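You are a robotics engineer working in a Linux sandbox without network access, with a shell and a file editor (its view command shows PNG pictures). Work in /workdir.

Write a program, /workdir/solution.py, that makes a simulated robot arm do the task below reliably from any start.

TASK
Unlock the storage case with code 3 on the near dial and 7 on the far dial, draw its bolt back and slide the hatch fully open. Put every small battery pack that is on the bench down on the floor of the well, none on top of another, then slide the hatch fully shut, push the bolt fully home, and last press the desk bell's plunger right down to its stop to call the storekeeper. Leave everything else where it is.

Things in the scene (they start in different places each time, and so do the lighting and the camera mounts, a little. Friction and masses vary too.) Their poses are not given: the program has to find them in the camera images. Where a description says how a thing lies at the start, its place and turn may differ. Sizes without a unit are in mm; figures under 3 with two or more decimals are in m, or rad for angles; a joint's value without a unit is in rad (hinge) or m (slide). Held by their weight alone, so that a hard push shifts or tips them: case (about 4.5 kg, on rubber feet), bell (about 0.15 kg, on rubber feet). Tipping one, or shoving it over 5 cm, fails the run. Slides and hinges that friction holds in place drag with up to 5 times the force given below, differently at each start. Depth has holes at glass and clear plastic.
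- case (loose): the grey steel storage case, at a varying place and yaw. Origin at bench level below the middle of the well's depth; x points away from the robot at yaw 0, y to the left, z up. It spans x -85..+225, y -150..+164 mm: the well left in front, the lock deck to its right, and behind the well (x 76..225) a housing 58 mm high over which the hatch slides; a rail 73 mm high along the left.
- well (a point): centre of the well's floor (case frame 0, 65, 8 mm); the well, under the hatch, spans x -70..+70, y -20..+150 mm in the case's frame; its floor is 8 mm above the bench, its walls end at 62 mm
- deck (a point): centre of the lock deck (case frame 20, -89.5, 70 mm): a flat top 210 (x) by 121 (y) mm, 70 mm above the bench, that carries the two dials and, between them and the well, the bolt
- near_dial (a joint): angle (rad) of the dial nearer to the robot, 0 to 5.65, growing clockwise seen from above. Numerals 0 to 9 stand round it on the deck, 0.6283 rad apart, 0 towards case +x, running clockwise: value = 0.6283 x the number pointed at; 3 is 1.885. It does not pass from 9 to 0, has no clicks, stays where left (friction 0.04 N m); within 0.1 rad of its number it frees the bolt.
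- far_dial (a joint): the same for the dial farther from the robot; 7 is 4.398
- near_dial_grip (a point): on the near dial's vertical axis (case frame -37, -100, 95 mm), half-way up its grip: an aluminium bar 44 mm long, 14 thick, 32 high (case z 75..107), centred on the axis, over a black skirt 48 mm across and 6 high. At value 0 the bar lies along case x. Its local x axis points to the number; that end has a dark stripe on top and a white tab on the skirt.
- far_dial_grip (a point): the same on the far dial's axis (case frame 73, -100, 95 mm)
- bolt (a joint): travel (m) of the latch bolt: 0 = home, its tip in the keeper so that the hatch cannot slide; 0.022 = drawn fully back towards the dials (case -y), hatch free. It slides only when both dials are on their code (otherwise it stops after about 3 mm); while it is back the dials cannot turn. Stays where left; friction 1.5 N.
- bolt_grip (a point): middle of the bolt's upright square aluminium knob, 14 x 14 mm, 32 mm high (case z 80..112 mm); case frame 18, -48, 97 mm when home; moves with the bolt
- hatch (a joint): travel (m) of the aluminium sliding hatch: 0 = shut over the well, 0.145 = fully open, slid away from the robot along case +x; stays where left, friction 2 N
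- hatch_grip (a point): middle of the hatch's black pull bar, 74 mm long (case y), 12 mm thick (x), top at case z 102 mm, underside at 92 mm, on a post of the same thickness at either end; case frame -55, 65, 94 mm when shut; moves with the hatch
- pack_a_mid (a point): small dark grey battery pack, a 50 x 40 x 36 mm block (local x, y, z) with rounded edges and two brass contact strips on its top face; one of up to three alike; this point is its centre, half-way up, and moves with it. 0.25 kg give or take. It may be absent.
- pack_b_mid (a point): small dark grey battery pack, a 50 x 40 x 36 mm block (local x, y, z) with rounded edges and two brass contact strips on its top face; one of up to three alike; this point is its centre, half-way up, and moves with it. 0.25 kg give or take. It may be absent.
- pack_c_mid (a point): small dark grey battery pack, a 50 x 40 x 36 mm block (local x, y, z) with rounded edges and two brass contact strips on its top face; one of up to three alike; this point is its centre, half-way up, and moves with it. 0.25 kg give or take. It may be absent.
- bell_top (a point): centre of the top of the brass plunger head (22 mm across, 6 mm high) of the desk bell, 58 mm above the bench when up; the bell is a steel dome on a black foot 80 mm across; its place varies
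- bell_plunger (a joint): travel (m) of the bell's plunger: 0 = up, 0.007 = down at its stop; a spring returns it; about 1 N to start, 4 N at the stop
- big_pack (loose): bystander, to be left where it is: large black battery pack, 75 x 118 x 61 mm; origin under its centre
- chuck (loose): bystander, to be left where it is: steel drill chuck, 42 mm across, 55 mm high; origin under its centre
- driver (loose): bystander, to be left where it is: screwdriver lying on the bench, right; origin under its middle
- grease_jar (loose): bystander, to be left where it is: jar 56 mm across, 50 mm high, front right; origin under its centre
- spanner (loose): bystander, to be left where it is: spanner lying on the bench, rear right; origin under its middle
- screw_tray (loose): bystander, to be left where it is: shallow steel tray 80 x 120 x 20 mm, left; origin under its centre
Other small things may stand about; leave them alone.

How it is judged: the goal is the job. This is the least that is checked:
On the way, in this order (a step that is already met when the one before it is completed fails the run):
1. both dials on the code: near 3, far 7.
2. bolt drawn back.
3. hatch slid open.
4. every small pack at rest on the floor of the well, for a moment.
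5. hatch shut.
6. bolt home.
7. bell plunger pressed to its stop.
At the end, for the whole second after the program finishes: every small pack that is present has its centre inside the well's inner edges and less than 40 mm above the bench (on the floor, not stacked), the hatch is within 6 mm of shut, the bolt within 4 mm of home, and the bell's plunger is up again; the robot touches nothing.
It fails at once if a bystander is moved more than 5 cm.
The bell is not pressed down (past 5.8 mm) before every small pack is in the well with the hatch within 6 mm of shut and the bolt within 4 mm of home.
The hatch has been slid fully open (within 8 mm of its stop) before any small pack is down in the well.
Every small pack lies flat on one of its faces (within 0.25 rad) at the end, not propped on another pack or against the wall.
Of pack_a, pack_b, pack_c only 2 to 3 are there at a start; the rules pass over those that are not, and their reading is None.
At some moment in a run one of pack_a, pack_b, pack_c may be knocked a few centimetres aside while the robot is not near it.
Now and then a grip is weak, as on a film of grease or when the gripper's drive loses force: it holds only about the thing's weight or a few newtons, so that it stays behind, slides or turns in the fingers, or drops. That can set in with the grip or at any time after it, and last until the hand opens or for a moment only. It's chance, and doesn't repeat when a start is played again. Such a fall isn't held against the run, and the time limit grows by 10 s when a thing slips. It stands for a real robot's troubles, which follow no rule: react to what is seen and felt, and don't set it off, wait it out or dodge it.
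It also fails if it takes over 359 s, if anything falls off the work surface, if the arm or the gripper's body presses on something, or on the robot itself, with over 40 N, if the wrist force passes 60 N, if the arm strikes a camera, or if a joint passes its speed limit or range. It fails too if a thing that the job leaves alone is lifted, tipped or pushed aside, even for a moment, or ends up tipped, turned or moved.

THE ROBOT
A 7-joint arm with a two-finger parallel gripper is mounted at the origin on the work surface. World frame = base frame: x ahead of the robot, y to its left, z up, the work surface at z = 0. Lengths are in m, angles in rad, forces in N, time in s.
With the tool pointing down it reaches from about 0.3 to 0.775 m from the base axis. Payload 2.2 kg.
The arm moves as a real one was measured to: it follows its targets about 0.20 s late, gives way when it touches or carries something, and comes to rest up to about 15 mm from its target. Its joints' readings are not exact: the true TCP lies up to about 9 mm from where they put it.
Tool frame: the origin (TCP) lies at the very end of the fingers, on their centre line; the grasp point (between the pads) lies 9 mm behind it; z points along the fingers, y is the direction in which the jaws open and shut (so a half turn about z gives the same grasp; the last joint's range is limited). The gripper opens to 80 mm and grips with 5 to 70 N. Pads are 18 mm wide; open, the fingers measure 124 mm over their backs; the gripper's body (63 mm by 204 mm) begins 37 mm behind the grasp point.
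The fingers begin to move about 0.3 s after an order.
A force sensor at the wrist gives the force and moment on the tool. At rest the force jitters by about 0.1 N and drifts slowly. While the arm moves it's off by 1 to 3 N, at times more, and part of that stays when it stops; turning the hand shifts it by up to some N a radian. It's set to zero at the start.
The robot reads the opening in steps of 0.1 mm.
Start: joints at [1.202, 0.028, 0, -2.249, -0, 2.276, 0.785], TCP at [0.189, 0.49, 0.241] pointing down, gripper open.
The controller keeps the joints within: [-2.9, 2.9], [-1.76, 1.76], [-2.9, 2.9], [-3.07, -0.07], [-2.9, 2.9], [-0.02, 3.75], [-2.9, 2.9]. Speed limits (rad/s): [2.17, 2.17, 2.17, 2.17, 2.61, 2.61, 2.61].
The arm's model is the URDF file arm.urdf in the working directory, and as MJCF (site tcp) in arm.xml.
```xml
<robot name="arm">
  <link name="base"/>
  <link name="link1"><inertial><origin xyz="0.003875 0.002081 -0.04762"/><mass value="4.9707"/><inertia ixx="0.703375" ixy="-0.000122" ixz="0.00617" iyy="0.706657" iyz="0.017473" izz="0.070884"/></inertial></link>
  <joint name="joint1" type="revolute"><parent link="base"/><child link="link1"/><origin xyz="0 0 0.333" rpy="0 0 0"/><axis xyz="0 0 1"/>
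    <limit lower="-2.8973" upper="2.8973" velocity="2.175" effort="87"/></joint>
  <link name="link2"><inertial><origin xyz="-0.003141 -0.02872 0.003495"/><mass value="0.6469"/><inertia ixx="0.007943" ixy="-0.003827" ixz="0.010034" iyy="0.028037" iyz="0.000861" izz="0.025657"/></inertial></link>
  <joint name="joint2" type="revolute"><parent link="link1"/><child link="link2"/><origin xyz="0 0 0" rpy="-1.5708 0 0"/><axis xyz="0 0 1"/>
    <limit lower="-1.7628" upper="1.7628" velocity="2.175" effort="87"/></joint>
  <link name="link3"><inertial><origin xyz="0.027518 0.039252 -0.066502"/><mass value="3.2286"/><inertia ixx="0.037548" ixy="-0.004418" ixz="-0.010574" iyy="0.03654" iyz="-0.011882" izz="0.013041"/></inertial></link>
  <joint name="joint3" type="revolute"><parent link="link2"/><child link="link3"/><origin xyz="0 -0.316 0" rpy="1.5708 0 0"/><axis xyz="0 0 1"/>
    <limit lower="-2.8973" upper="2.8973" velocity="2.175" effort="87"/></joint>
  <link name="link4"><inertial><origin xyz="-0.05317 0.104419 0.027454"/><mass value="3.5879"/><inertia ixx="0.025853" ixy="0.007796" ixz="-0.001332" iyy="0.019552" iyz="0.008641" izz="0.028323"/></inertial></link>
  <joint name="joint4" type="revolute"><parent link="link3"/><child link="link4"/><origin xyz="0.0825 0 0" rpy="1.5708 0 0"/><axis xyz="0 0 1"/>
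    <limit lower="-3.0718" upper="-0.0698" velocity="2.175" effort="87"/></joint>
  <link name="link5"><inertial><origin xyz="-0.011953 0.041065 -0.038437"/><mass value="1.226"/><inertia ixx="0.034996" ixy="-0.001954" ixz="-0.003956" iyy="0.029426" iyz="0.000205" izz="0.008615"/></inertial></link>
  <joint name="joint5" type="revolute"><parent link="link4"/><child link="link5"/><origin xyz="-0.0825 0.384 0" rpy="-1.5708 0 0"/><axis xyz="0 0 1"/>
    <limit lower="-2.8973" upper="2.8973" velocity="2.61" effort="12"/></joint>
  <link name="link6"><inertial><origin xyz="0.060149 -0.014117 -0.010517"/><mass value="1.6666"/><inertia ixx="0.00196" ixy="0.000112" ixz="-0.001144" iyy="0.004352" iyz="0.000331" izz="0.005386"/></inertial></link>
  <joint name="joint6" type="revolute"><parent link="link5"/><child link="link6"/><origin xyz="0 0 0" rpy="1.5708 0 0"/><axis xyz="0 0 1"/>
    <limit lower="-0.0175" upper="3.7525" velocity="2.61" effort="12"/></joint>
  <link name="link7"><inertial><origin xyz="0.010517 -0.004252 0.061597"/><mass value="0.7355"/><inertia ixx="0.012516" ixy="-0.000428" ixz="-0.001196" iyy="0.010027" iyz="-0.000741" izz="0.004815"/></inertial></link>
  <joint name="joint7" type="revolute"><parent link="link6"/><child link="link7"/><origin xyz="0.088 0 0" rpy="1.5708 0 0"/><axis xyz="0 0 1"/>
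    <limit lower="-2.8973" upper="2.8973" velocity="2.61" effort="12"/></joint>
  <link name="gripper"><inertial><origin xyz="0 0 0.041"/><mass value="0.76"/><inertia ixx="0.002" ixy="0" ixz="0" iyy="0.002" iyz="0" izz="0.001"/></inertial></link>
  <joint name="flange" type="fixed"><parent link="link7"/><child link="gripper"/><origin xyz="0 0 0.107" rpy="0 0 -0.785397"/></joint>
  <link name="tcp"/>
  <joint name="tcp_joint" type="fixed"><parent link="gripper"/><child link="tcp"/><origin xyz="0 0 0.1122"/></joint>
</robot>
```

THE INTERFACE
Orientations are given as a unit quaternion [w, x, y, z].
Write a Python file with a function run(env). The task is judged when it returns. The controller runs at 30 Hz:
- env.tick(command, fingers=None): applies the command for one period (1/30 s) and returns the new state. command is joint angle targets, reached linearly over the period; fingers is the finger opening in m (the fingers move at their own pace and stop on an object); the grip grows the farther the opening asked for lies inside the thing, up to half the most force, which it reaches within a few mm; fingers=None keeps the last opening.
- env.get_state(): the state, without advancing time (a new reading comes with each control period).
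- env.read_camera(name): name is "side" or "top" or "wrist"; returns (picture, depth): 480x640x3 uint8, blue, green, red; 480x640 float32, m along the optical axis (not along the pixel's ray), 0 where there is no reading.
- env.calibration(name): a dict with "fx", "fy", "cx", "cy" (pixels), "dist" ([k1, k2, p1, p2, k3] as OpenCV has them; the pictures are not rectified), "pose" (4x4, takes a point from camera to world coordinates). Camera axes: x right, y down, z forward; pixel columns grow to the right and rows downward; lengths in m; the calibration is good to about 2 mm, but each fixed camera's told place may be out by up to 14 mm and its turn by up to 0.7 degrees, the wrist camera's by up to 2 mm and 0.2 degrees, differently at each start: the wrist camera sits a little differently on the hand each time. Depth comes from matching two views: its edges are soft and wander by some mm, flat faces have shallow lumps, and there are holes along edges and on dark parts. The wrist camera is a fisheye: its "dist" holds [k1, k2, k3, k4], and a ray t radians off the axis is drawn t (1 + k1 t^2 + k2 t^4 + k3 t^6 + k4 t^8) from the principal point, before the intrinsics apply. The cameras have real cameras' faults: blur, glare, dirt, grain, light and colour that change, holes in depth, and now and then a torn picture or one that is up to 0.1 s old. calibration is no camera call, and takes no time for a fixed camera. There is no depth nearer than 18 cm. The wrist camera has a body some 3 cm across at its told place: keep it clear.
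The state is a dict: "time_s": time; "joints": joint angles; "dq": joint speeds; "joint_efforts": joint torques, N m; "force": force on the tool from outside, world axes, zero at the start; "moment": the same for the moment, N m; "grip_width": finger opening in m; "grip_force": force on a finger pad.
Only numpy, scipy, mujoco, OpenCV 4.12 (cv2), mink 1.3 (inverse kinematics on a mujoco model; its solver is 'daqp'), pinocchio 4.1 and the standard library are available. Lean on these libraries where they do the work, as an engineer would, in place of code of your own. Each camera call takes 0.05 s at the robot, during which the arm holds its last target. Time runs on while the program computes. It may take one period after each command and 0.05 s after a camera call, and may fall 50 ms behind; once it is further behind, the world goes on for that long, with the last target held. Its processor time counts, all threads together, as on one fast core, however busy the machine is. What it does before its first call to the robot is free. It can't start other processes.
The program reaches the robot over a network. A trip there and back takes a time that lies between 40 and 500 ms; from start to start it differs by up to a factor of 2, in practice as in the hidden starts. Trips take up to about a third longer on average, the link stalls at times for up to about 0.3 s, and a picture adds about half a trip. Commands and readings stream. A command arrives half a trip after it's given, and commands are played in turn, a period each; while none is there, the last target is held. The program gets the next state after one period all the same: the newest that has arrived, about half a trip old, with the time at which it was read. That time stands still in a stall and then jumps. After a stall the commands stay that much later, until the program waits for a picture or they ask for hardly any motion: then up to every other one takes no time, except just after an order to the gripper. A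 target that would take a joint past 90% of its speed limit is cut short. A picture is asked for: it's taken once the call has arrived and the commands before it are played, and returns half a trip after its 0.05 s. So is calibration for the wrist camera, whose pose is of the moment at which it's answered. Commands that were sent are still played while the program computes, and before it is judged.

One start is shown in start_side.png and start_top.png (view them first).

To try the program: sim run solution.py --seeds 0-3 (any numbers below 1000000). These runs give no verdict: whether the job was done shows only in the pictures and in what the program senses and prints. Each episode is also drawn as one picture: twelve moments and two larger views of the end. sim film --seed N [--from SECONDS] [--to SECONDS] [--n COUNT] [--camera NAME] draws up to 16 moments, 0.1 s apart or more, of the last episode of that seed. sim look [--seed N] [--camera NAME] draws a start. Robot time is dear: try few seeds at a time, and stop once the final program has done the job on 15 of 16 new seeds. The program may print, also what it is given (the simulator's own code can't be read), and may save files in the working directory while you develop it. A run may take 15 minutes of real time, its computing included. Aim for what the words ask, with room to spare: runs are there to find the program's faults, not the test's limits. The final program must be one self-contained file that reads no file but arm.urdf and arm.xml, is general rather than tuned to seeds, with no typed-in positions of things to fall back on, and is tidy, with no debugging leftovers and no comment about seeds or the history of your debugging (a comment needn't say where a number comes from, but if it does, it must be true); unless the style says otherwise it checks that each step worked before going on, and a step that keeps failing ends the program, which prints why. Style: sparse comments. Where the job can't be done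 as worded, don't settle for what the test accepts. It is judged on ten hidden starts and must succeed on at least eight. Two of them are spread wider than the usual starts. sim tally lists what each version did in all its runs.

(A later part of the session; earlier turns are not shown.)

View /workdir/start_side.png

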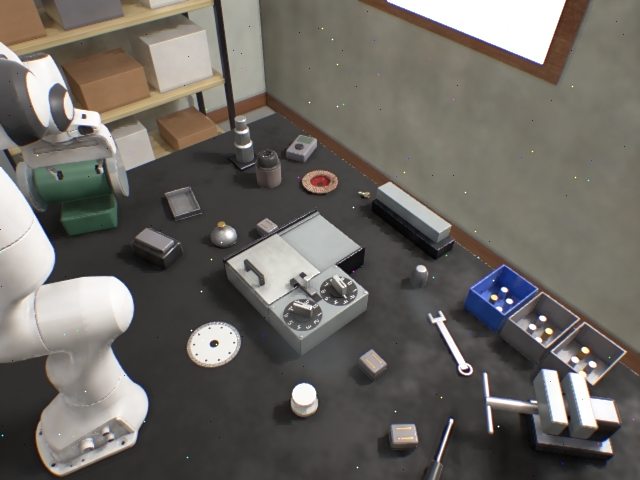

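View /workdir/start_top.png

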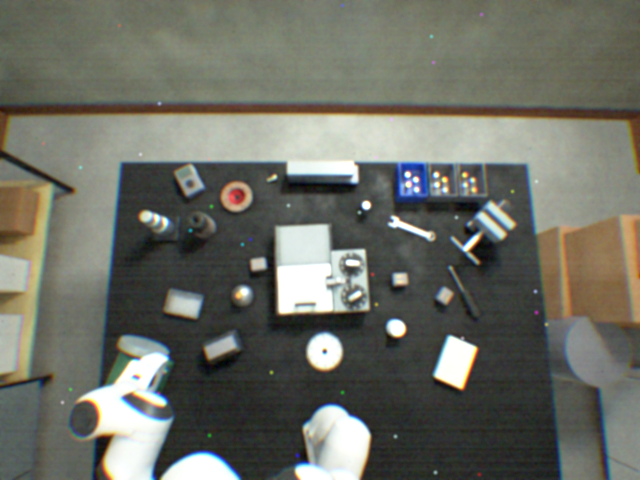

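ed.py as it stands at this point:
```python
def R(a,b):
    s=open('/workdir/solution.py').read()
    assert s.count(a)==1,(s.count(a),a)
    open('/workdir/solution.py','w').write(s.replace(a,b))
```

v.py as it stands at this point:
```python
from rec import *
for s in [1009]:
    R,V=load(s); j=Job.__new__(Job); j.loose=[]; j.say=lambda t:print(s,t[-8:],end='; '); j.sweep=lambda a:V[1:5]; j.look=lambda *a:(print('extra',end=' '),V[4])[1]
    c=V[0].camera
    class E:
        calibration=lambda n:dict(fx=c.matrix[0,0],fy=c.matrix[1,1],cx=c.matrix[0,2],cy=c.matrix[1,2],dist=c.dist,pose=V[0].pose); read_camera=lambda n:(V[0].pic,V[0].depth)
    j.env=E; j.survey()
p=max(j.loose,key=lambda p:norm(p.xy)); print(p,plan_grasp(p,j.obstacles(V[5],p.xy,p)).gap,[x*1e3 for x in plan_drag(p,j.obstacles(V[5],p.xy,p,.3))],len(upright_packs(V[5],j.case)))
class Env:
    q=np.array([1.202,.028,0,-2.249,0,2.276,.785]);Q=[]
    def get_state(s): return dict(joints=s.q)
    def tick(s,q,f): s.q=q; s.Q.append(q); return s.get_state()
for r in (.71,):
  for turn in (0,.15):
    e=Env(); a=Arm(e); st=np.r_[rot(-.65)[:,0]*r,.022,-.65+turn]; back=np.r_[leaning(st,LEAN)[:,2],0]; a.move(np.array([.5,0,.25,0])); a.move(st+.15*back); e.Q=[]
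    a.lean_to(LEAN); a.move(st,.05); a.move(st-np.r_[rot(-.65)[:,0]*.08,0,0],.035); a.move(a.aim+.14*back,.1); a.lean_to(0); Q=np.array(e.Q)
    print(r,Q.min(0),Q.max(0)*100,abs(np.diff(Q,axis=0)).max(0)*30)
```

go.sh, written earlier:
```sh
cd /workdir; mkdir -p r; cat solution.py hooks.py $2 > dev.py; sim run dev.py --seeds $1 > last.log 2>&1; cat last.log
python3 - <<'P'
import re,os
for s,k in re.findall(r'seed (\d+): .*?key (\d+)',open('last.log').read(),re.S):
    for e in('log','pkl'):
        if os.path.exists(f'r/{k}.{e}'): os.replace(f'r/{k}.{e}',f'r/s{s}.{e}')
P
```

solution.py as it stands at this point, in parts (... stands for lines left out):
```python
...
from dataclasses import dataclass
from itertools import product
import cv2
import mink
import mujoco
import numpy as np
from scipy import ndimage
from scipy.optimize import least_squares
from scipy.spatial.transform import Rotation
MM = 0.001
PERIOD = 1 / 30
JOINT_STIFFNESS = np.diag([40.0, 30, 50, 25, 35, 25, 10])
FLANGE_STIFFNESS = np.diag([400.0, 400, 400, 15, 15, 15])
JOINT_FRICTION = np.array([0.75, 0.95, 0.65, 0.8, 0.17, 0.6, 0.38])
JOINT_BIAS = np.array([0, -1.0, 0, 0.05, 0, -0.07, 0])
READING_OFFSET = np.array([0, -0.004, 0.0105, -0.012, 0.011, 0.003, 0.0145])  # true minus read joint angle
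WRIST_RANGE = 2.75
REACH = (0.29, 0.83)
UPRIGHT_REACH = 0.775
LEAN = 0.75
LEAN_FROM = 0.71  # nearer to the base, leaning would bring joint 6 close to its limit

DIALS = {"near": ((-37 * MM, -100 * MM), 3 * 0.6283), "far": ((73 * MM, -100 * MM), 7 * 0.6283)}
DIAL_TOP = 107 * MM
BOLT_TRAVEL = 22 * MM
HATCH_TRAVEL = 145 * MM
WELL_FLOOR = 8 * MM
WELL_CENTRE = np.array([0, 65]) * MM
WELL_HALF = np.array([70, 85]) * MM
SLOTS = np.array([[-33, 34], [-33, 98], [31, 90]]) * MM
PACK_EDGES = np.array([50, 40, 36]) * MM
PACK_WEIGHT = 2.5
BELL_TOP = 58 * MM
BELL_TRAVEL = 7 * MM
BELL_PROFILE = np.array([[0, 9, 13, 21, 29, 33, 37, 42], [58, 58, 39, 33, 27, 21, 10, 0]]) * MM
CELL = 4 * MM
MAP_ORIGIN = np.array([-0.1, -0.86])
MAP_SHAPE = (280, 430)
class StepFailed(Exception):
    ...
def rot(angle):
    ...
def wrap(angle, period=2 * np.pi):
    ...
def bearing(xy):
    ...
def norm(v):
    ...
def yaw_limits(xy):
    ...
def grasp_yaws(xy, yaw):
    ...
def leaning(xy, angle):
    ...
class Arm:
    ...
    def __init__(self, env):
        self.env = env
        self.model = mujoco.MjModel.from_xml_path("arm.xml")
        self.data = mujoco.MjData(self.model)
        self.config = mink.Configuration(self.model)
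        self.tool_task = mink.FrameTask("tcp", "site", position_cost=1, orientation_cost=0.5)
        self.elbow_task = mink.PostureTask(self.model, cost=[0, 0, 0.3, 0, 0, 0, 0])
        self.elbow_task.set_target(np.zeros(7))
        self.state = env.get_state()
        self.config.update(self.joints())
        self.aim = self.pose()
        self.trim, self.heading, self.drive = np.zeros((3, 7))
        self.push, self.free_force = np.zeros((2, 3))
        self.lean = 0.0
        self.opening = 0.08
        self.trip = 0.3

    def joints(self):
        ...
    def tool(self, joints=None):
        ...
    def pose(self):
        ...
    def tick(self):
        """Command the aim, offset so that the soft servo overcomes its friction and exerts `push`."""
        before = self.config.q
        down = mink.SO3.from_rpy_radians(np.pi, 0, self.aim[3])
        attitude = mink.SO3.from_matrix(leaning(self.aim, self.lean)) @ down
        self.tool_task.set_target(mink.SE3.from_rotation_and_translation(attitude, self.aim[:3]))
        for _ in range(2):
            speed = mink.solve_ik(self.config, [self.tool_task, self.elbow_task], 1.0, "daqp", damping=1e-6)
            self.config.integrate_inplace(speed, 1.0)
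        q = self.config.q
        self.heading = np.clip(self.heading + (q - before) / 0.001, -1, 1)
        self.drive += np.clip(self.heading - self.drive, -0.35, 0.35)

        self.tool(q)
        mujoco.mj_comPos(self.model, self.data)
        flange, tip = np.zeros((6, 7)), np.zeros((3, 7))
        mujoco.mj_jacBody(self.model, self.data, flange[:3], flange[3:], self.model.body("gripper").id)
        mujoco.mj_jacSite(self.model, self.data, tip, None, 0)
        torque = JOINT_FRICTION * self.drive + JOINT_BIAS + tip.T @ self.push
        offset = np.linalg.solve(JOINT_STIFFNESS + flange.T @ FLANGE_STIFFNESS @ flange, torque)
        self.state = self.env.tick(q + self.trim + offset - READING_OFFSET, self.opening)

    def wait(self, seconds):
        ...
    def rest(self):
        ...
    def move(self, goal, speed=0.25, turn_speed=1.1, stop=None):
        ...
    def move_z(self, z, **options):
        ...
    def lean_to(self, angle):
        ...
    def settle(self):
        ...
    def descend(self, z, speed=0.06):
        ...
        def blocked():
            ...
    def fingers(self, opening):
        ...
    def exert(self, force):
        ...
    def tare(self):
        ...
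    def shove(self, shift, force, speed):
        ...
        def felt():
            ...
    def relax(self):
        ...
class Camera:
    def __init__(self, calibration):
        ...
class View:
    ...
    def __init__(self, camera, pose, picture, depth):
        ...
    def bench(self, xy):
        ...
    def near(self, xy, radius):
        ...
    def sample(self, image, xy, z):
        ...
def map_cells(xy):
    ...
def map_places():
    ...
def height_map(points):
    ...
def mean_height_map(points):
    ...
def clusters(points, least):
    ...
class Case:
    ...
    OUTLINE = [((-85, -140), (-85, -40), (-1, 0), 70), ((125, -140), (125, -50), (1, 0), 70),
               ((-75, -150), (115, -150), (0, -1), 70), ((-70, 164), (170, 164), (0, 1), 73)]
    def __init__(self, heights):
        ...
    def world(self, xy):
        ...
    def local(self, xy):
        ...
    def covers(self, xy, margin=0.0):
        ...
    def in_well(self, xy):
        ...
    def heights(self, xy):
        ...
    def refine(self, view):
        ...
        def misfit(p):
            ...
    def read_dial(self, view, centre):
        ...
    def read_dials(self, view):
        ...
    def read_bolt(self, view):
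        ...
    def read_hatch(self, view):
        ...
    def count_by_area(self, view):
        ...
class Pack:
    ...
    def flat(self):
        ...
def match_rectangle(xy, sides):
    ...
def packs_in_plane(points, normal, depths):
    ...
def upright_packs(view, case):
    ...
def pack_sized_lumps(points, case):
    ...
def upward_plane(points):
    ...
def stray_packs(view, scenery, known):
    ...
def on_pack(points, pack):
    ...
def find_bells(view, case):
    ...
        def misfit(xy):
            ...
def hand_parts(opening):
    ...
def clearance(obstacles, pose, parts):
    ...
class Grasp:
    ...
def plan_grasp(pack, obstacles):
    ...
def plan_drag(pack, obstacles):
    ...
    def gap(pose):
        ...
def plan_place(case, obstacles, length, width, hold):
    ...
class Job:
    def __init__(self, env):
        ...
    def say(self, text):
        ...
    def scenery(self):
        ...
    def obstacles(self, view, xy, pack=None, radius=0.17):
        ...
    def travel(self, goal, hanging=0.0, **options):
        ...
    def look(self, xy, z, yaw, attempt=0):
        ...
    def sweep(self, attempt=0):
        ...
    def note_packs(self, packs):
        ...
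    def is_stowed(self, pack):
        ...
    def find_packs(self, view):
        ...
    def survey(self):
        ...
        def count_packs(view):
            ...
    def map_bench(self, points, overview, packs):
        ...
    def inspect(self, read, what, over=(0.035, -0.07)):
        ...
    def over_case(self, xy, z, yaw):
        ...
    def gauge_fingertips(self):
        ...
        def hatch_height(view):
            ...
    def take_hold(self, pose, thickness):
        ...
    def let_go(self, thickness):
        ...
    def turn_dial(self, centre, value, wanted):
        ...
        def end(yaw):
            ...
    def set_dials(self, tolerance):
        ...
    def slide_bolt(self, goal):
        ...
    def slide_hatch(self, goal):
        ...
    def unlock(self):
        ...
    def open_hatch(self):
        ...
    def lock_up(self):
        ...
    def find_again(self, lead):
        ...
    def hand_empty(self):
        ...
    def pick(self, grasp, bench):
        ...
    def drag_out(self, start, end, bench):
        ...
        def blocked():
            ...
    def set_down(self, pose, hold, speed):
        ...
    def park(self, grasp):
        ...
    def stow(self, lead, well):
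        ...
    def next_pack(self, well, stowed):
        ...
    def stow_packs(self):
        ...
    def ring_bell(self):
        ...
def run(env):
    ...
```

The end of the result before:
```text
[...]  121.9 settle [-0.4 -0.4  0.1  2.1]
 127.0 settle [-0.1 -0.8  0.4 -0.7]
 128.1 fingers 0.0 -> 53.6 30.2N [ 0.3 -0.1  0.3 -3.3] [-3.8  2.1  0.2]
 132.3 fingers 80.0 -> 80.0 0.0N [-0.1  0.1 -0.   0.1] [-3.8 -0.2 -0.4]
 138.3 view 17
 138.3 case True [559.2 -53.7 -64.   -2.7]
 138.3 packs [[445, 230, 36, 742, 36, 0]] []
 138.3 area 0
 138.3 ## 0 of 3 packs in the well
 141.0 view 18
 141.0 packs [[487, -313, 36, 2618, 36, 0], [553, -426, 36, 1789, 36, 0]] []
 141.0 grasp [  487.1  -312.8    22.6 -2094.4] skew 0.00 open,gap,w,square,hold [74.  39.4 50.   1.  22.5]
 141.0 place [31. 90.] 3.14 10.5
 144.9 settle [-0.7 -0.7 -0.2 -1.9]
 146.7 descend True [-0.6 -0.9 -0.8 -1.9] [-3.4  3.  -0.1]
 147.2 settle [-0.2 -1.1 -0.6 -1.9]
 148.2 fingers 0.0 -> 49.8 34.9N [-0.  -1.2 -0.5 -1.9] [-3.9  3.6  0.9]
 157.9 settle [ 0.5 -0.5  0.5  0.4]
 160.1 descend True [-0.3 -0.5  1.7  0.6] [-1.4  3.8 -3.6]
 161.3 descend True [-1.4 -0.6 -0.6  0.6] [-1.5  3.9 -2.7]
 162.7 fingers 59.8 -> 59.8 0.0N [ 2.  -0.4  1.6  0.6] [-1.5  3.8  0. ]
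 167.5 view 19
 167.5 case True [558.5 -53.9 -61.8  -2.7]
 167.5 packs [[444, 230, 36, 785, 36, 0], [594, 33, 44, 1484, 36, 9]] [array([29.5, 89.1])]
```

```bash
cd /workdir; python3 - <<'E'
from ed import R
R("orientation_cost=0.5)","orientation_cost=0.1)")
R("        self.elbow_task.set_target(np.zeros(7))\n","        self.elbow_task.set_target(np.zeros(7))\n        self.limits = [mink.ConfigurationLimit(self.model, min_distance_from_limits=0.07)]\n")
R('1.0, "daqp", damping=1e-6)','1.0, "daqp",\n                                  damping=1e-6, limits=self.limits)')
R("  # nearer to the base, leaning would bring joint 6 close to its limit","  # nearer to the base, joint 6 lacks the range to lean")
E
python3 v.py | tail -2; md5sum solution.py; sim run solution.py --seeds 2000-2015 > f3.log; grep -v -e drawn -e 'printed' -e '0 of' f3.log | cut -c1-130 | sed 's/(forces smoothed.*limit)//'; python3 - <<'E'
import cv2,glob,numpy as np
for n,r in enumerate((range(2000,2008),range(2008,2016))):
    out=[]
    for s in r:
        im=cv2.imread(glob.glob(f'pics/film_*_{s}.png')[0])
        a=cv2.resize(im[30:225,60:300],(440,358),interpolation=2); b=cv2.resize(im[480:675,960:1200],(440,358),interpolation=2)
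        o=np.hstack([a,b]); cv2.putText(o,str(s),(5,20),0,.7,(0,255,255),2); out.append(o)
    cv2.imwrite(f'm{n}.png',np.vstack([np.hstack(out[i:i+2]) for i in range(0,8,2)]))
E
```

View /workdir/m0.png

View /workdir/m1.png

```text
0.71 [-0.7  0.2 -0.  -2.7 -0.   2.4  0.8] [ -65.2   91.6   -1.1 -189.4   -1.8  368.9   79.1] [0.  0.5 0.  0.5 0.1 1.1 0.1]
0.71 [-0.7  0.2 -0.  -2.7 -0.   2.4  0.6] [ -65.4   91.6   -1.1 -189.4   -1.1  368.9   60.8] [0.  0.5 0.  0.5 0.1 1.1 0.1]
5f880a6d40a886786ada6a830835e120  solution.py
seed 2000: ran (211.77 s, 3.54 s of it while the program computed)
  peaks : {'wrist_N': 17.75, 'joint_speed': 0.62}
      11.9 s  found the case, the bell and 3 packs
      24.5 s  dials read near 6.38, far 3.60
      53.0 s  dials read near 3.00, far 6.99
      66.5 s  bolt at 22.0 mm after 11.7 N
      83.5 s  hatch at 143.6 mm after 16.2 N
     111.5 s  1 of 3 packs in the well
     140.5 s  2 of 3 packs in the well
     168.5 s  3 of 3 packs in the well
     185.2 s  hatch at 1.4 mm after 17.2 N
     199.1 s  bolt at 0.2 mm after 11.4 N
     210.1 s  bell pressed 7.0 mm with 11.2 N
     210.1 s  done
seed 2001: ran (226.46 s, 4.11 s of it while the program computed)
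  peaks : {'wrist_N': 15.24, 'joint_speed': 0.63}
      11.6 s  found the case, the bell and 3 packs
      25.3 s  dials read near 5.31, far 4.08
      52.2 s  dials read near 3.02, far 7.01
      65.7 s  bolt at 22.0 mm after 11.5 N
      82.1 s  hatch at 144.2 mm after 14.1 N
     111.8 s  1 of 3 packs in the well
     125.6 s  the pack did not come along
     129.3 s  1 of 3 packs in the well
     157.1 s  2 of 3 packs in the well
     183.3 s  3 of 3 packs in the well
     199.3 s  hatch at 1.7 mm after 14.9 N
     213.9 s  bolt at 1.4 mm after 11.7 N
     224.8 s  bell pressed 7.2 mm with 10.5 N
     224.8 s  done
seed 2002: ran (209.84 s, 4.21 s of it while the program computed)
  peaks : {'wrist_N': 16.1, 'joint_speed': 0.63}
      11.3 s  found the case, the bell and 3 packs
      24.6 s  dials read near 7.49, far 2.83
      53.8 s  dials read near 3.00, far 7.00
      67.7 s  bolt at 22.0 mm after 11.9 N
      84.8 s  hatch at 144.4 mm after 15.0 N
     114.5 s  1 of 3 packs in the well
     140.1 s  2 of 3 packs in the well
     168.8 s  3 of 3 packs in the well
     185.4 s  hatch at 1.9 mm after 16.0 N
     198.6 s  bolt at 1.0 mm after 11.2 N
     208.2 s  bell pressed 6.7 mm with 10.9 N
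     208.2 s  done
seed 2003: ran (227.86 s, 3.71 s of it while the program computed)
  peaks : {'wrist_N': 14.35, 'joint_speed': 0.63}
      11.5 s  found the case, the bell and 3 packs
      24.7 s  dials read near 4.83, far 5.28
      50.8 s  dials read near 3.01, far 7.00
      65.2 s  bolt at 21.9 mm after 10.8 N
      81.9 s  hatch at 144.1 mm after 14.1 N
      98.7 s  the pack did not come along
     131.2 s  1 of 3 packs in the well
     161.5 s  2 of 3 packs in the well
     185.4 s  3 of 3 packs in the well
     200.5 s  hatch at 2.3 mm after 14.4 N
     215.5 s  bolt at 0.6 mm after 11.9 N
     226.2 s  bell pressed 6.9 mm with 11.2 N
     226.2 s  done
seed 2004: ran (184.11 s, 2.89 s of it while the program computed)
  peaks : {'wrist_N': 14.55, 'joint_speed': 0.63}
      11.2 s  found the case, the bell and 2 packs
      24.3 s  dials read near 6.53, far 3.47
      51.8 s  dials read near 3.01, far 6.96
      65.9 s  bolt at 22.0 mm after 11.2 N
      83.3 s  hatch at 143.7 mm after 14.4 N
     111.4 s  1 of 2 packs in the well
     140.4 s  2 of 2 packs in the well
     157.3 s  hatch at 2.1 mm after 14.8 N
     173.2 s  bolt at 0.7 mm after 12.0 N
     182.5 s  bell pressed 7.3 mm with 9.7 N
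     182.5 s  done
seed 2005: ran (159.47 s, 2.5 s of it while the program computed)
  peaks : {'wrist_N': 17.25, 'joint_speed': 0.61}
      10.0 s  found the case, the bell and 2 packs
      21.0 s  dials read near 6.74, far 4.53
      47.0 s  dials read near 3.01, far 7.01
      59.4 s  bolt at 21.7 mm after 11.0 N
      74.9 s  hatch at 143.7 mm after 16.0 N
      97.8 s  1 of 2 packs in the well
     120.7 s  2 of 2 packs in the well
     135.9 s  hatch at 2.2 mm after 16.8 N
     148.1 s  bolt at 0.1 mm after 11.2 N
     157.9 s  bell pressed 7.2 mm with 10.9 N
     157.9 s  done
seed 2006: ran (175.58 s, 2.24 s of it while the program computed)
  peaks : {'wrist_N': 14.93, 'joint_speed': 0.63}
      10.8 s  found the case, the bell and 2 packs
      22.2 s  dials read near 7.66, far 3.21
      50.3 s  dials read near 3.00, far 7.00
      64.7 s  bolt at 22.0 mm after 10.7 N
      80.7 s  hatch at 143.9 mm after 14.5 N
     107.5 s  1 of 2 packs in the well
     133.6 s  2 of 2 packs in the well
     149.9 s  hatch at 1.4 mm after 14.4 N
     163.7 s  bolt at 0.8 mm after 11.0 N
     174.0 s  bell pressed 7.0 mm with 11.1 N
     174.0 s  done
seed 2007: ran (224.83 s, 5.35 s of it while the program computed)
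  peaks : {'wrist_N': 16.56, 'joint_speed': 0.63}
      10.5 s  found the case, the bell and 3 packs
      22.9 s  dials read near 6.47, far 4.76
      50.2 s  dials read near 2.99, far 6.99
      64.0 s  bolt at 22.0 mm after 11.6 N
      80.1 s  hatch at 143.9 mm after 16.8 N
      94.7 s  setting the pack down for a better grip
     133.2 s  1 of 3 packs in the well
     158.7 s  2 of 3 packs in the well
     183.6 s  3 of 3 packs in the well
     199.5 s  hatch at 2.1 mm after 16.0 N
     213.1 s  bolt at 0.0 mm after 11.1 N
     223.2 s  bell pressed 7.0 mm with 10.8 N
     223.2 s  done
seed 2008: ran (204.78 s, 2.72 s of it while the program computed)
  peaks : {'wrist_N': 15.59, 'joint_speed': 0.64}
      10.6 s  found the case, the bell and 2 packs
      23.1 s  dials read near 7.07, far 3.74
      50.0 s  dials read near 3.00, far 7.00
      63.6 s  bolt at 22.0 mm after 11.8 N
      81.2 s  hatch at 143.0 mm after 15.8 N
      98.4 s  setting the pack down for a better grip
     140.5 s  1 of 2 packs in the well
     164.1 s  2 of 2 packs in the well
     180.0 s  hatch at 1.8 mm after 14.6 N
     192.9 s  bolt at 0.0 mm after 11.2 N
     203.2 s  bell pressed 7.4 mm with 10.6 N
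     203.2 s  done
seed 2009: ran (182.46 s, 2.8 s of it while the program computed)
  peaks : {'wrist_N': 14.84, 'joint_speed': 0.63}
      11.2 s  found the case, the bell and 2 packs
      24.2 s  dials read near 6.65, far 4.96
      50.7 s  dials read near 2.99, far 7.00
      65.2 s  bolt at 22.0 mm after 11.9 N
      81.9 s  hatch at 143.7 mm after 13.9 N
     110.4 s  1 of 2 packs in the well
     140.1 s  2 of 2 packs in the well
     157.2 s  hatch at 2.3 mm after 14.7 N
     170.9 s  bolt at 0.8 mm after 11.2 N
     180.8 s  bell pressed 6.9 mm with 10.5 N
     180.8 s  done
seed 2010: ran (226.88 s, 4.11 s of it while the program computed)
  peaks : {'wrist_N': 15.5, 'joint_speed': 0.62}
      10.5 s  found the case, the bell and 3 packs
      23.7 s  dials read near 6.90, far 3.60
      50.4 s  dials read near 3.01, far 6.99
      64.3 s  bolt at 22.0 mm after 10.8 N
      80.7 s  hatch at 143.6 mm after 14.4 N
      93.2 s  setting the pack down for a better grip
     131.7 s  1 of 3 packs in the well
     157.8 s  2 of 3 packs in the well
     185.0 s  3 of 3 packs in the well
     201.4 s  hatch at 1.2 mm after 14.7 N
     214.7 s  bolt at 0.4 mm after 11.0 N
     225.3 s  bell pressed 7.0 mm with 10.3 N
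     225.3 s  done
seed 2011: ran (198.32 s, 2.86 s of it while the program computed)
  peaks : {'wrist_N': 15.09, 'joint_speed': 0.62}
      10.6 s  found the case, the bell and 3 packs
      21.8 s  dials read near 4.65, far 2.50
      49.4 s  dials read near 3.01, far 7.00
      62.1 s  bolt at 22.0 mm after 11.7 N
      78.2 s  hatch at 142.7 mm after 14.5 N
     105.3 s  1 of 3 packs in the well
     132.3 s  2 of 3 packs in the well
     158.4 s  3 of 3 packs in the well
     173.8 s  hatch at 2.0 mm after 14.7 N
     186.6 s  bolt at 0.1 mm after 11.6 N
     196.7 s  bell pressed 7.1 mm with 11.6 N
     196.7 s  done
seed 2012: ran (188.86 s, 3.98 s of it while the program computed)
  peaks : {'wrist_N': 14.56, 'joint_speed': 0.63}
       9.8 s  found the case, the bell and 3 packs
      22.3 s  dials read near 6.49, far 4.04
      47.4 s  dials read near 3.02, far 7.00
      59.6 s  bolt at 22.0 mm after 11.8 N
      75.2 s  hatch at 144.0 mm after 13.8 N
     101.2 s  1 of 3 packs in the well
     124.8 s  2 of 3 packs in the well
     148.2 s  3 of 3 packs in the well
     164.9 s  hatch at 1.5 mm after 14.7 N
     177.5 s  bolt at 0.6 mm after 11.9 N
     187.3 s  bell pressed 6.9 mm with 10.2 N
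     187.3 s  done
seed 2013: ran (165.37 s, 2.63 s of it while the program computed)
  peaks : {'wrist_N': 14.97, 'joint_speed': 0.63}
      10.1 s  found the case, the bell and 2 packs
      21.5 s  dials read near 5.48, far 2.78
      46.3 s  dials read near 3.01, far 6.99
      59.0 s  bolt at 22.0 mm after 11.7 N
      74.4 s  hatch at 143.7 mm after 14.2 N
     105.7 s  1 of 2 packs in the well
     127.7 s  2 of 2 packs in the well
     143.4 s  hatch at 2.1 mm after 14.9 N
     155.5 s  bolt at 0.5 mm after 12.0 N
     163.8 s  bell pressed 6.9 mm with 11.1 N
     163.8 s  done
seed 2014: ran (178.47 s, 2.28 s of it while the program computed)
  peaks : {'wrist_N': 16.16, 'joint_speed': 0.62}
      11.3 s  found the case, the bell and 2 packs
      22.9 s  dials read near 5.54, far 4.35
      49.2 s  dials read near 3.00, far 6.99
      62.3 s  bolt at 22.0 mm after 11.1 N
      79.5 s  hatch at 143.6 mm after 14.6 N
     108.0 s  1 of 2 packs in the well
     134.9 s  2 of 2 packs in the well
     151.8 s  hatch at 1.8 mm after 14.9 N
     165.9 s  bolt at 0.8 mm after 12.0 N
     176.8 s  bell pressed 7.6 mm with 10.3 N
     176.8 s  done
seed 2015: ran (168.92 s, 2.52 s of it while the program computed)
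  peaks : {'wrist_N': 16.01, 'joint_speed': 0.63}
      10.2 s  found the case, the bell and 2 packs
      21.4 s  dials read near 5.64, far 4.70
      45.8 s  dials read near 3.03, far 7.01
      58.9 s  bolt at 22.0 mm after 12.1 N
      74.8 s  hatch at 144.2 mm after 14.8 N
     101.9 s  1 of 2 packs in the well
     127.9 s  2 of 2 packs in the well
     144.8 s  hatch at 0.6 mm after 15.8 N
     157.4 s  bolt at 1.4 mm after 11.9 N
     167.4 s  bell pressed 7.5 mm with 10.5 N
     167.4 s  done
16 run
```

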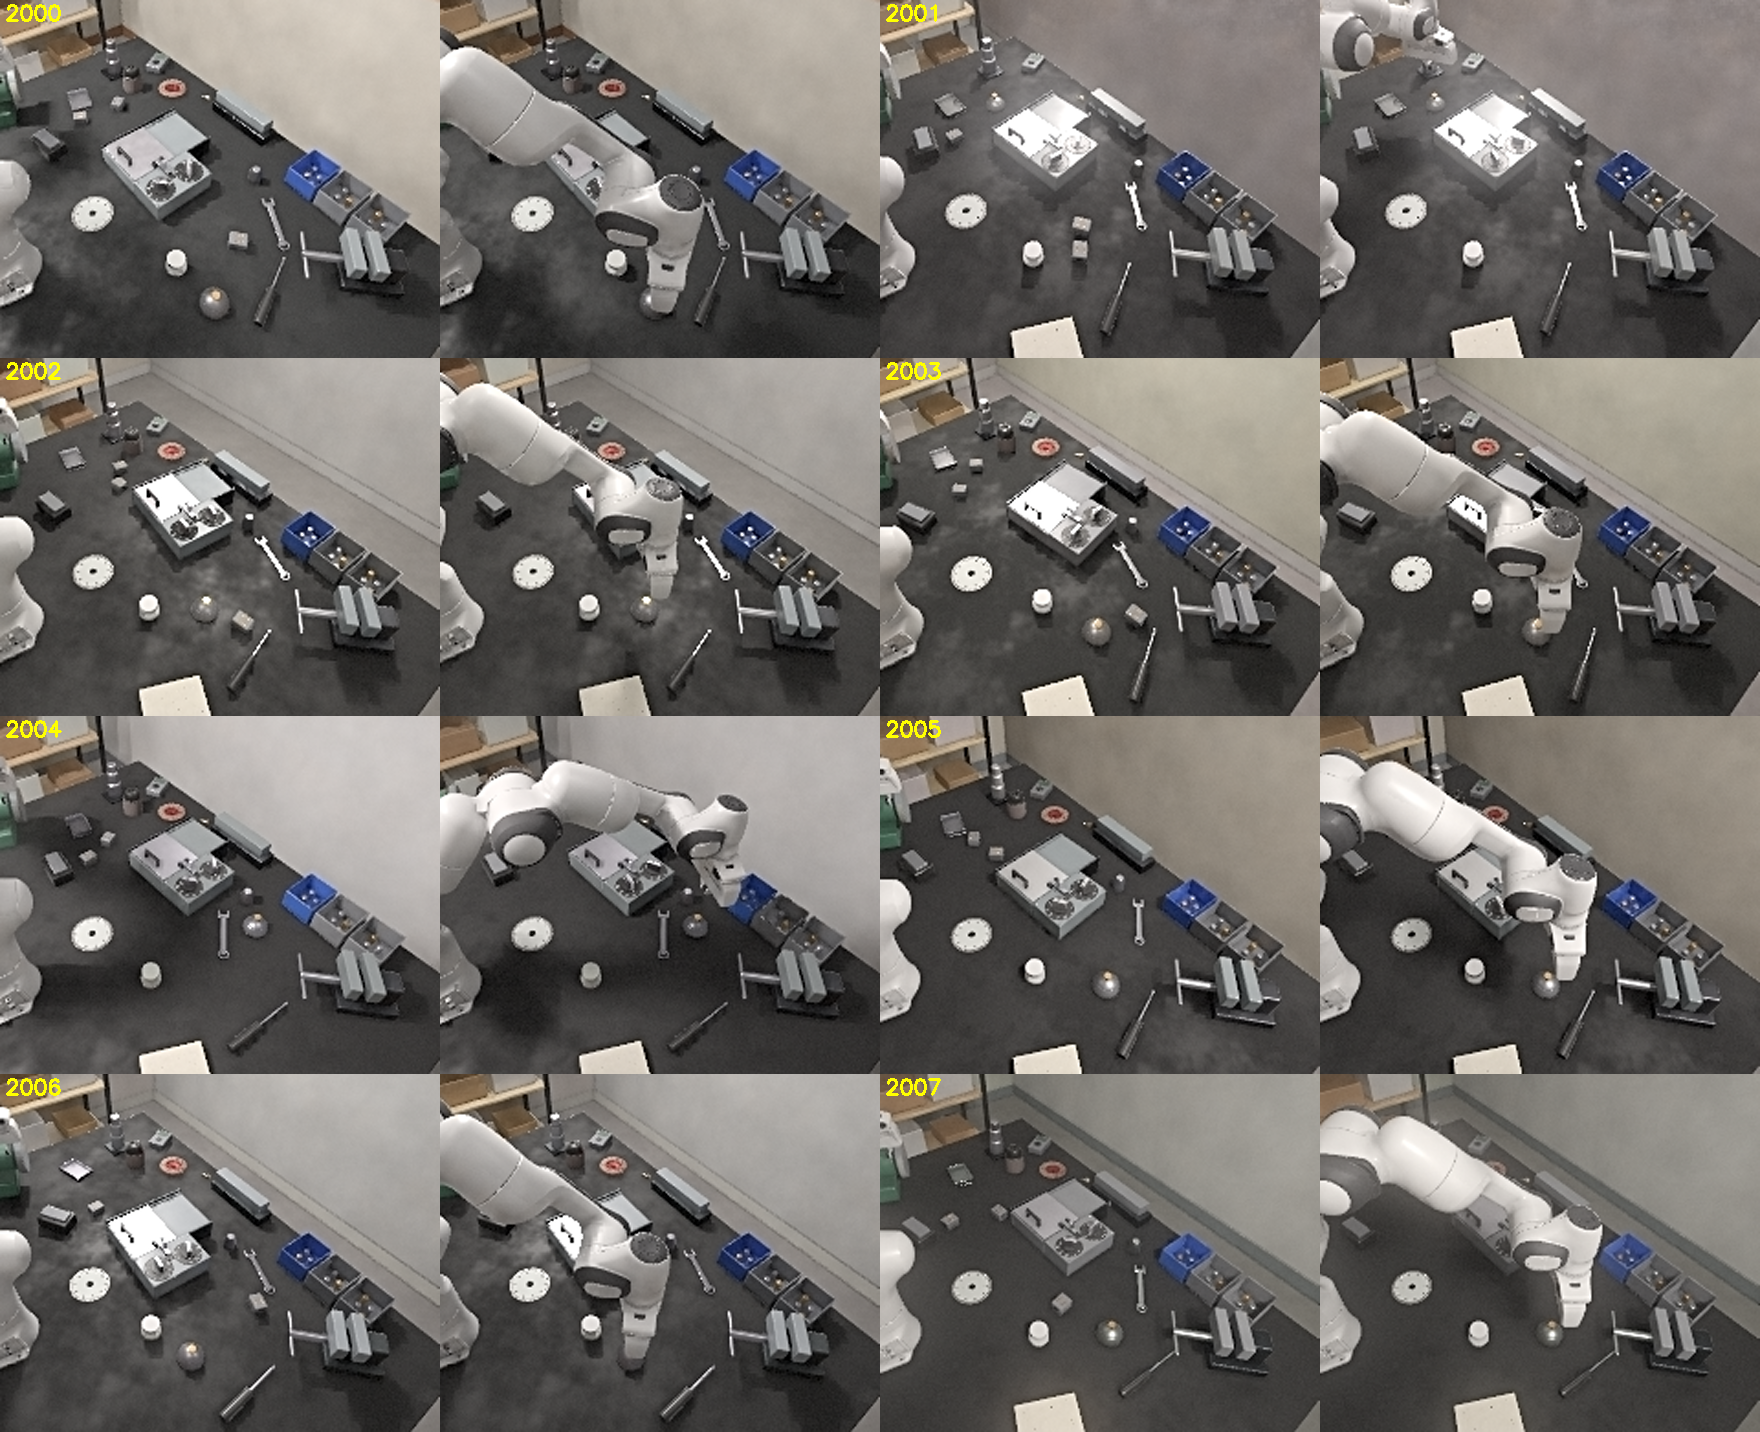

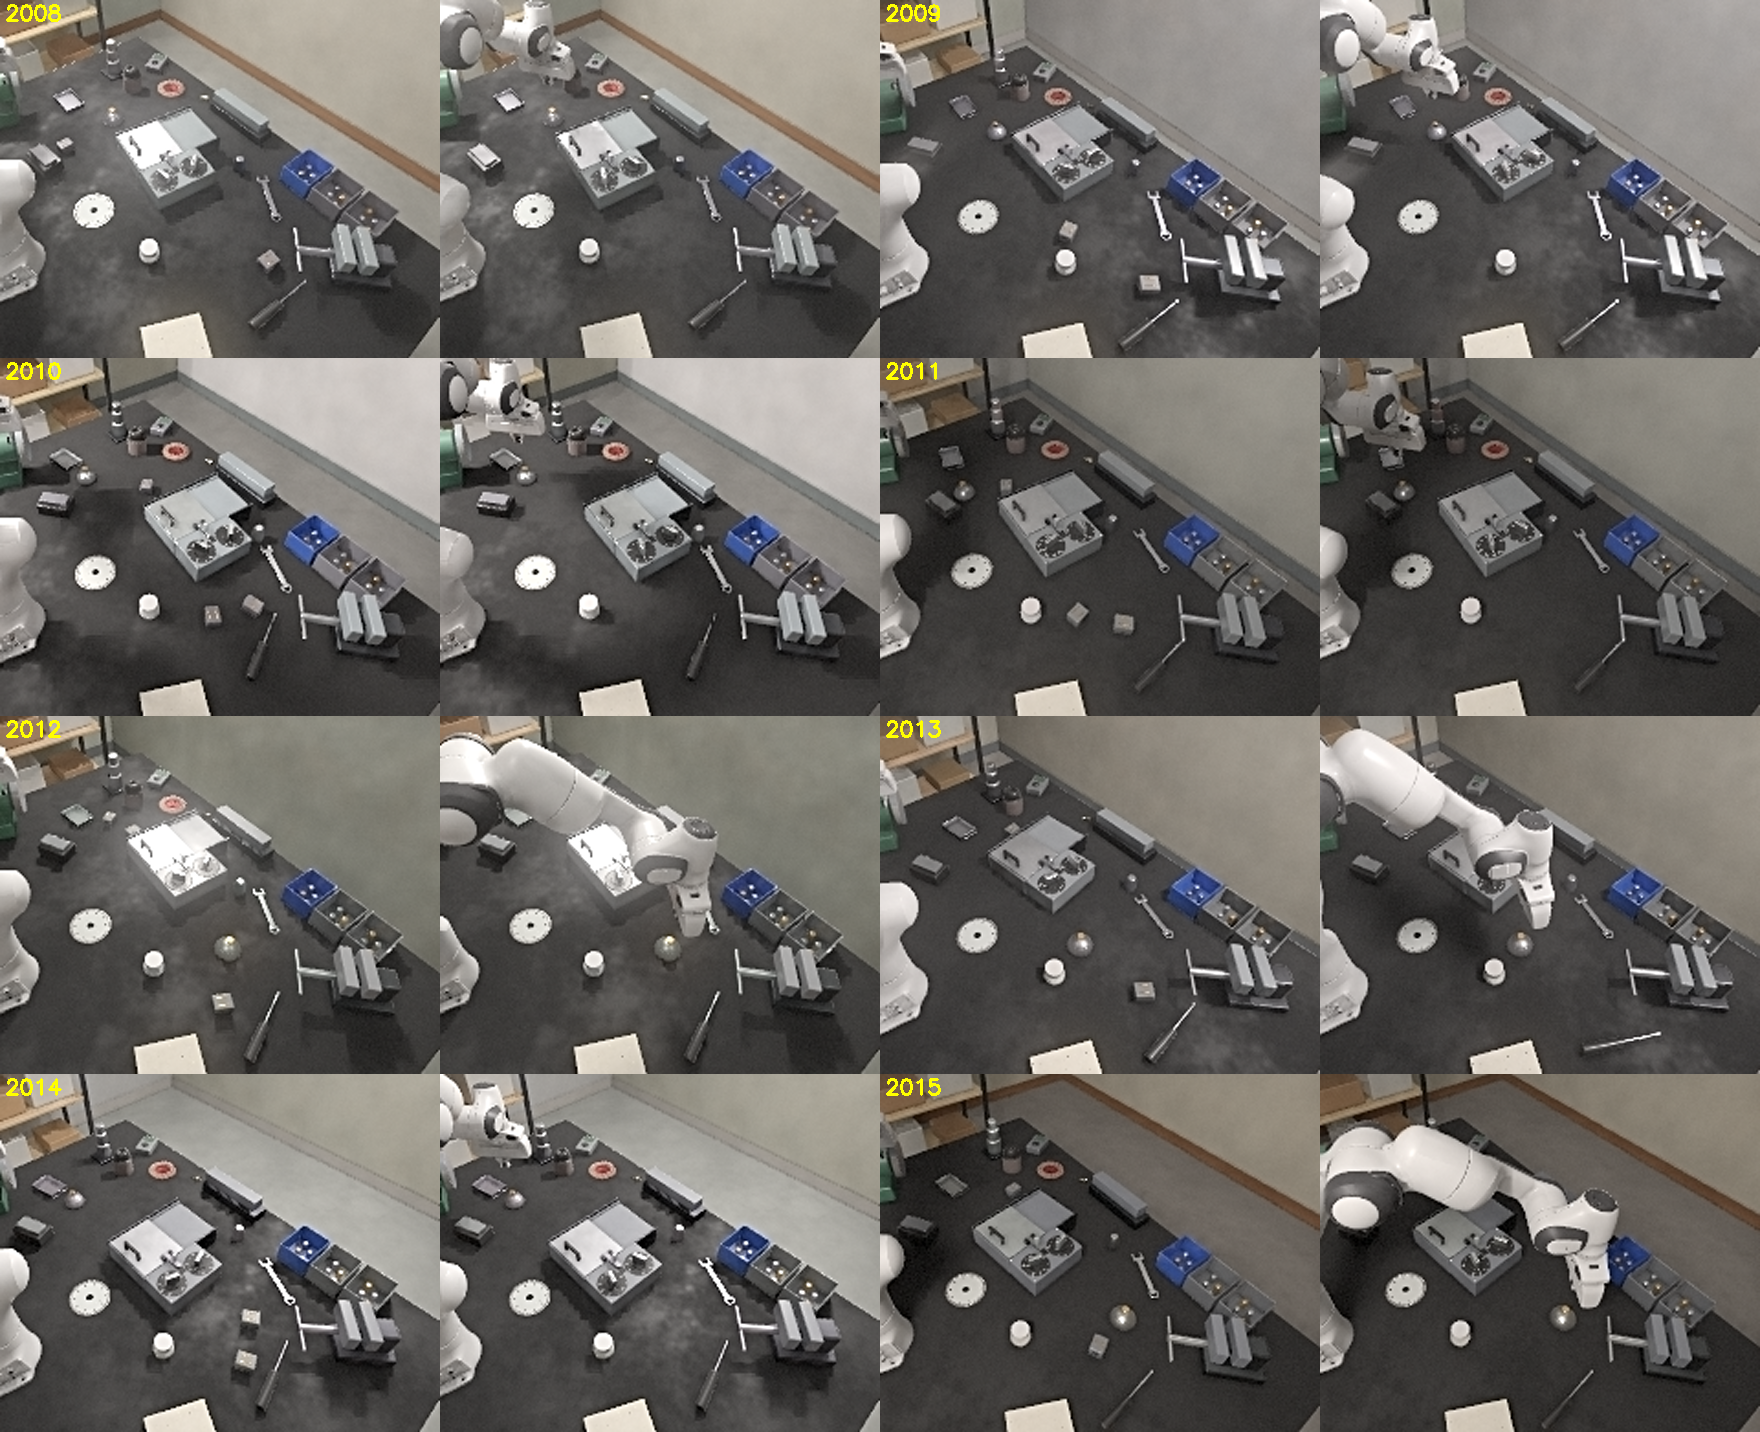

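```bash
cd /workdir; cp pics/film_*_2013.png m.png; sim film --seed 2013 --from 80 --to 95 --n 16 --camera side
```

View /workdir/m.png

```text
picture: /workdir/pics/part_1_2013.png
```

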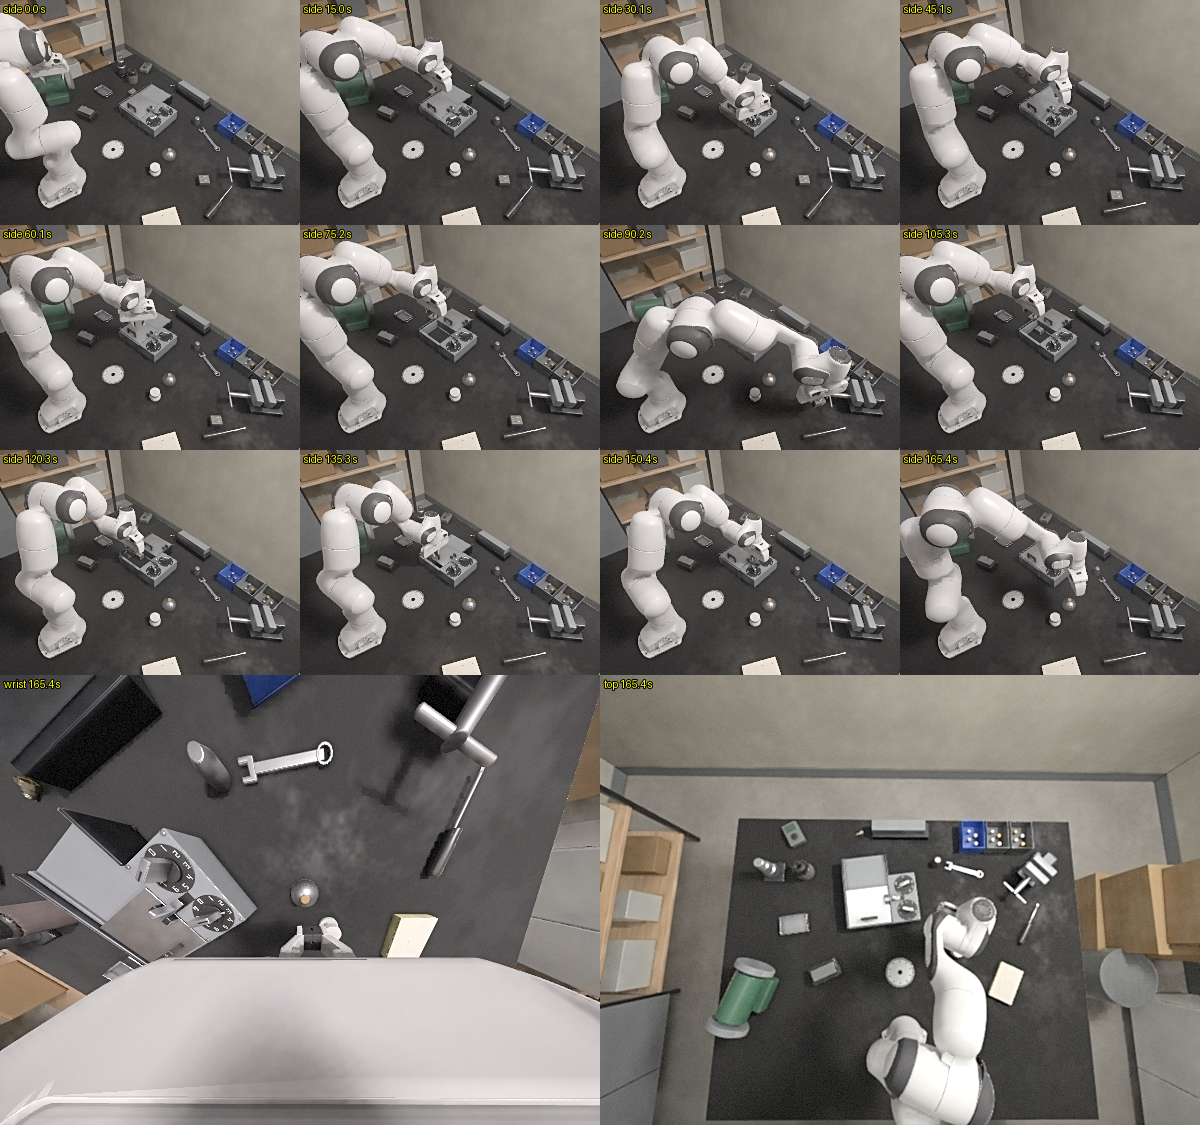

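```bash
cd /workdir; mkdir -p dev; mv ba.py dev.py ed.py go.sh hooks.py inj*.py lib.py mg.py pk.py probe*.py rec.py tr.py v.py v1.bak *.log keys.json m*.png d r t dev/; rm -rf __pycache__; md5sum solution.py; wc -l solution.py; grep -n '#' solution.py; grep -n -i -e seed -e 'open(' -e pickle solution.py; sim tally | tail -20; ls
```

```text
5f880a6d40a886786ada6a830835e120  solution.py
1122 solution.py
20:READING_OFFSET = np.array([0, -0.004, 0.0105, -0.012, 0.011, 0.003, 0.0145])  # true minus read joint angle
25:LEAN_FROM = 0.71  # nearer to the base, joint 6 lacks the range to lean
284:        # Soft depth edges hang in mid-air: drop points where the range jumps.
336:    # Outline pieces in mm: start, end, outward normal, height of the edge.
463:    size: np.ndarray  # along yaw, across it, and down from the upper face
520:    # The bell's dome is as high as a pack, but has its plunger above.
611:    width: float  # of the pack between the jaws
612:    length: float  # of the pack along the hand's x
613:    hold: float  # height of the TCP over the pack's underside
614:    square: bool  # centred on two upright faces, so that the pack will not swing
658:    # A pack held by its ends needs the slot with the most room for the fingers.
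759:            # A pack whose place now shows bare bench has been knocked aside.
794:        # Tall things come too close to the wrist camera to have depth there.
versions 1-1: 2 runs
version 2, probe.py: 6 runs, on seeds 0-2,8-9,11; peak wrist force 2 N, highest fall 0 mm, largest shift of a thing to be left alone 0 mm
version 3, probe2.py: 36 runs, on seeds 0-35; peak wrist force 0 N, highest fall 0 mm, largest shift of a thing to be left alone 0 mm
version 4, dev.py: 1 runs, on seeds 0; peak wrist force 20 N, highest fall 0 mm, largest shift of a thing to be left alone 0 mm
version 5, dev.py: 4 runs, on seeds 0-3; peak wrist force 30 N, highest fall 11 mm, largest shift of a thing to be left alone 0 mm
version 6, dev.py: 8 runs, on seeds 4-11; peak wrist force 17 N, highest fall 1 mm, largest shift of a thing to be left alone 0 mm
version 7, dev.py: 4 runs, on seeds 12-15; peak wrist force 16 N, highest fall 108 mm, largest shift of a thing to be left alone 36 mm
version 8, dev.py: 4 runs, on seeds 16-19; peak wrist force 16 N, highest fall 3 mm, largest shift of a thing to be left alone 0 mm
version 9, dev.py: 4 runs, on seeds 20-21,25,33; peak wrist force 15 N, highest fall 31 mm, largest shift of a thing to be left alone 0 mm
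version 10, solution.py: 16 runs, on seeds 1000-1015; peak wrist force 16 N, highest fall 2 mm, largest shift of a thing to be left alone 13 mm
version 11, dev.py: 3 runs, on seeds 1003,1009,1011; peak wrist force 2 N, highest fall 0 mm, largest shift of a thing to be left alone 9 mm
version 12, dev.py: 2 runs, on seeds 18,1009; peak wrist force 15 N, highest fall 0 mm, largest shift of a thing to be left alone 9 mm
version 13, solution.py as it stands: 16 runs, on seeds 2000-2015; peak wrist force 18 N, highest fall 3 mm, largest shift of a thing to be left alone 85 mm
arm.urdf
arm.xml
dev
pics
solution.py
start_side.png
start_top.png
```

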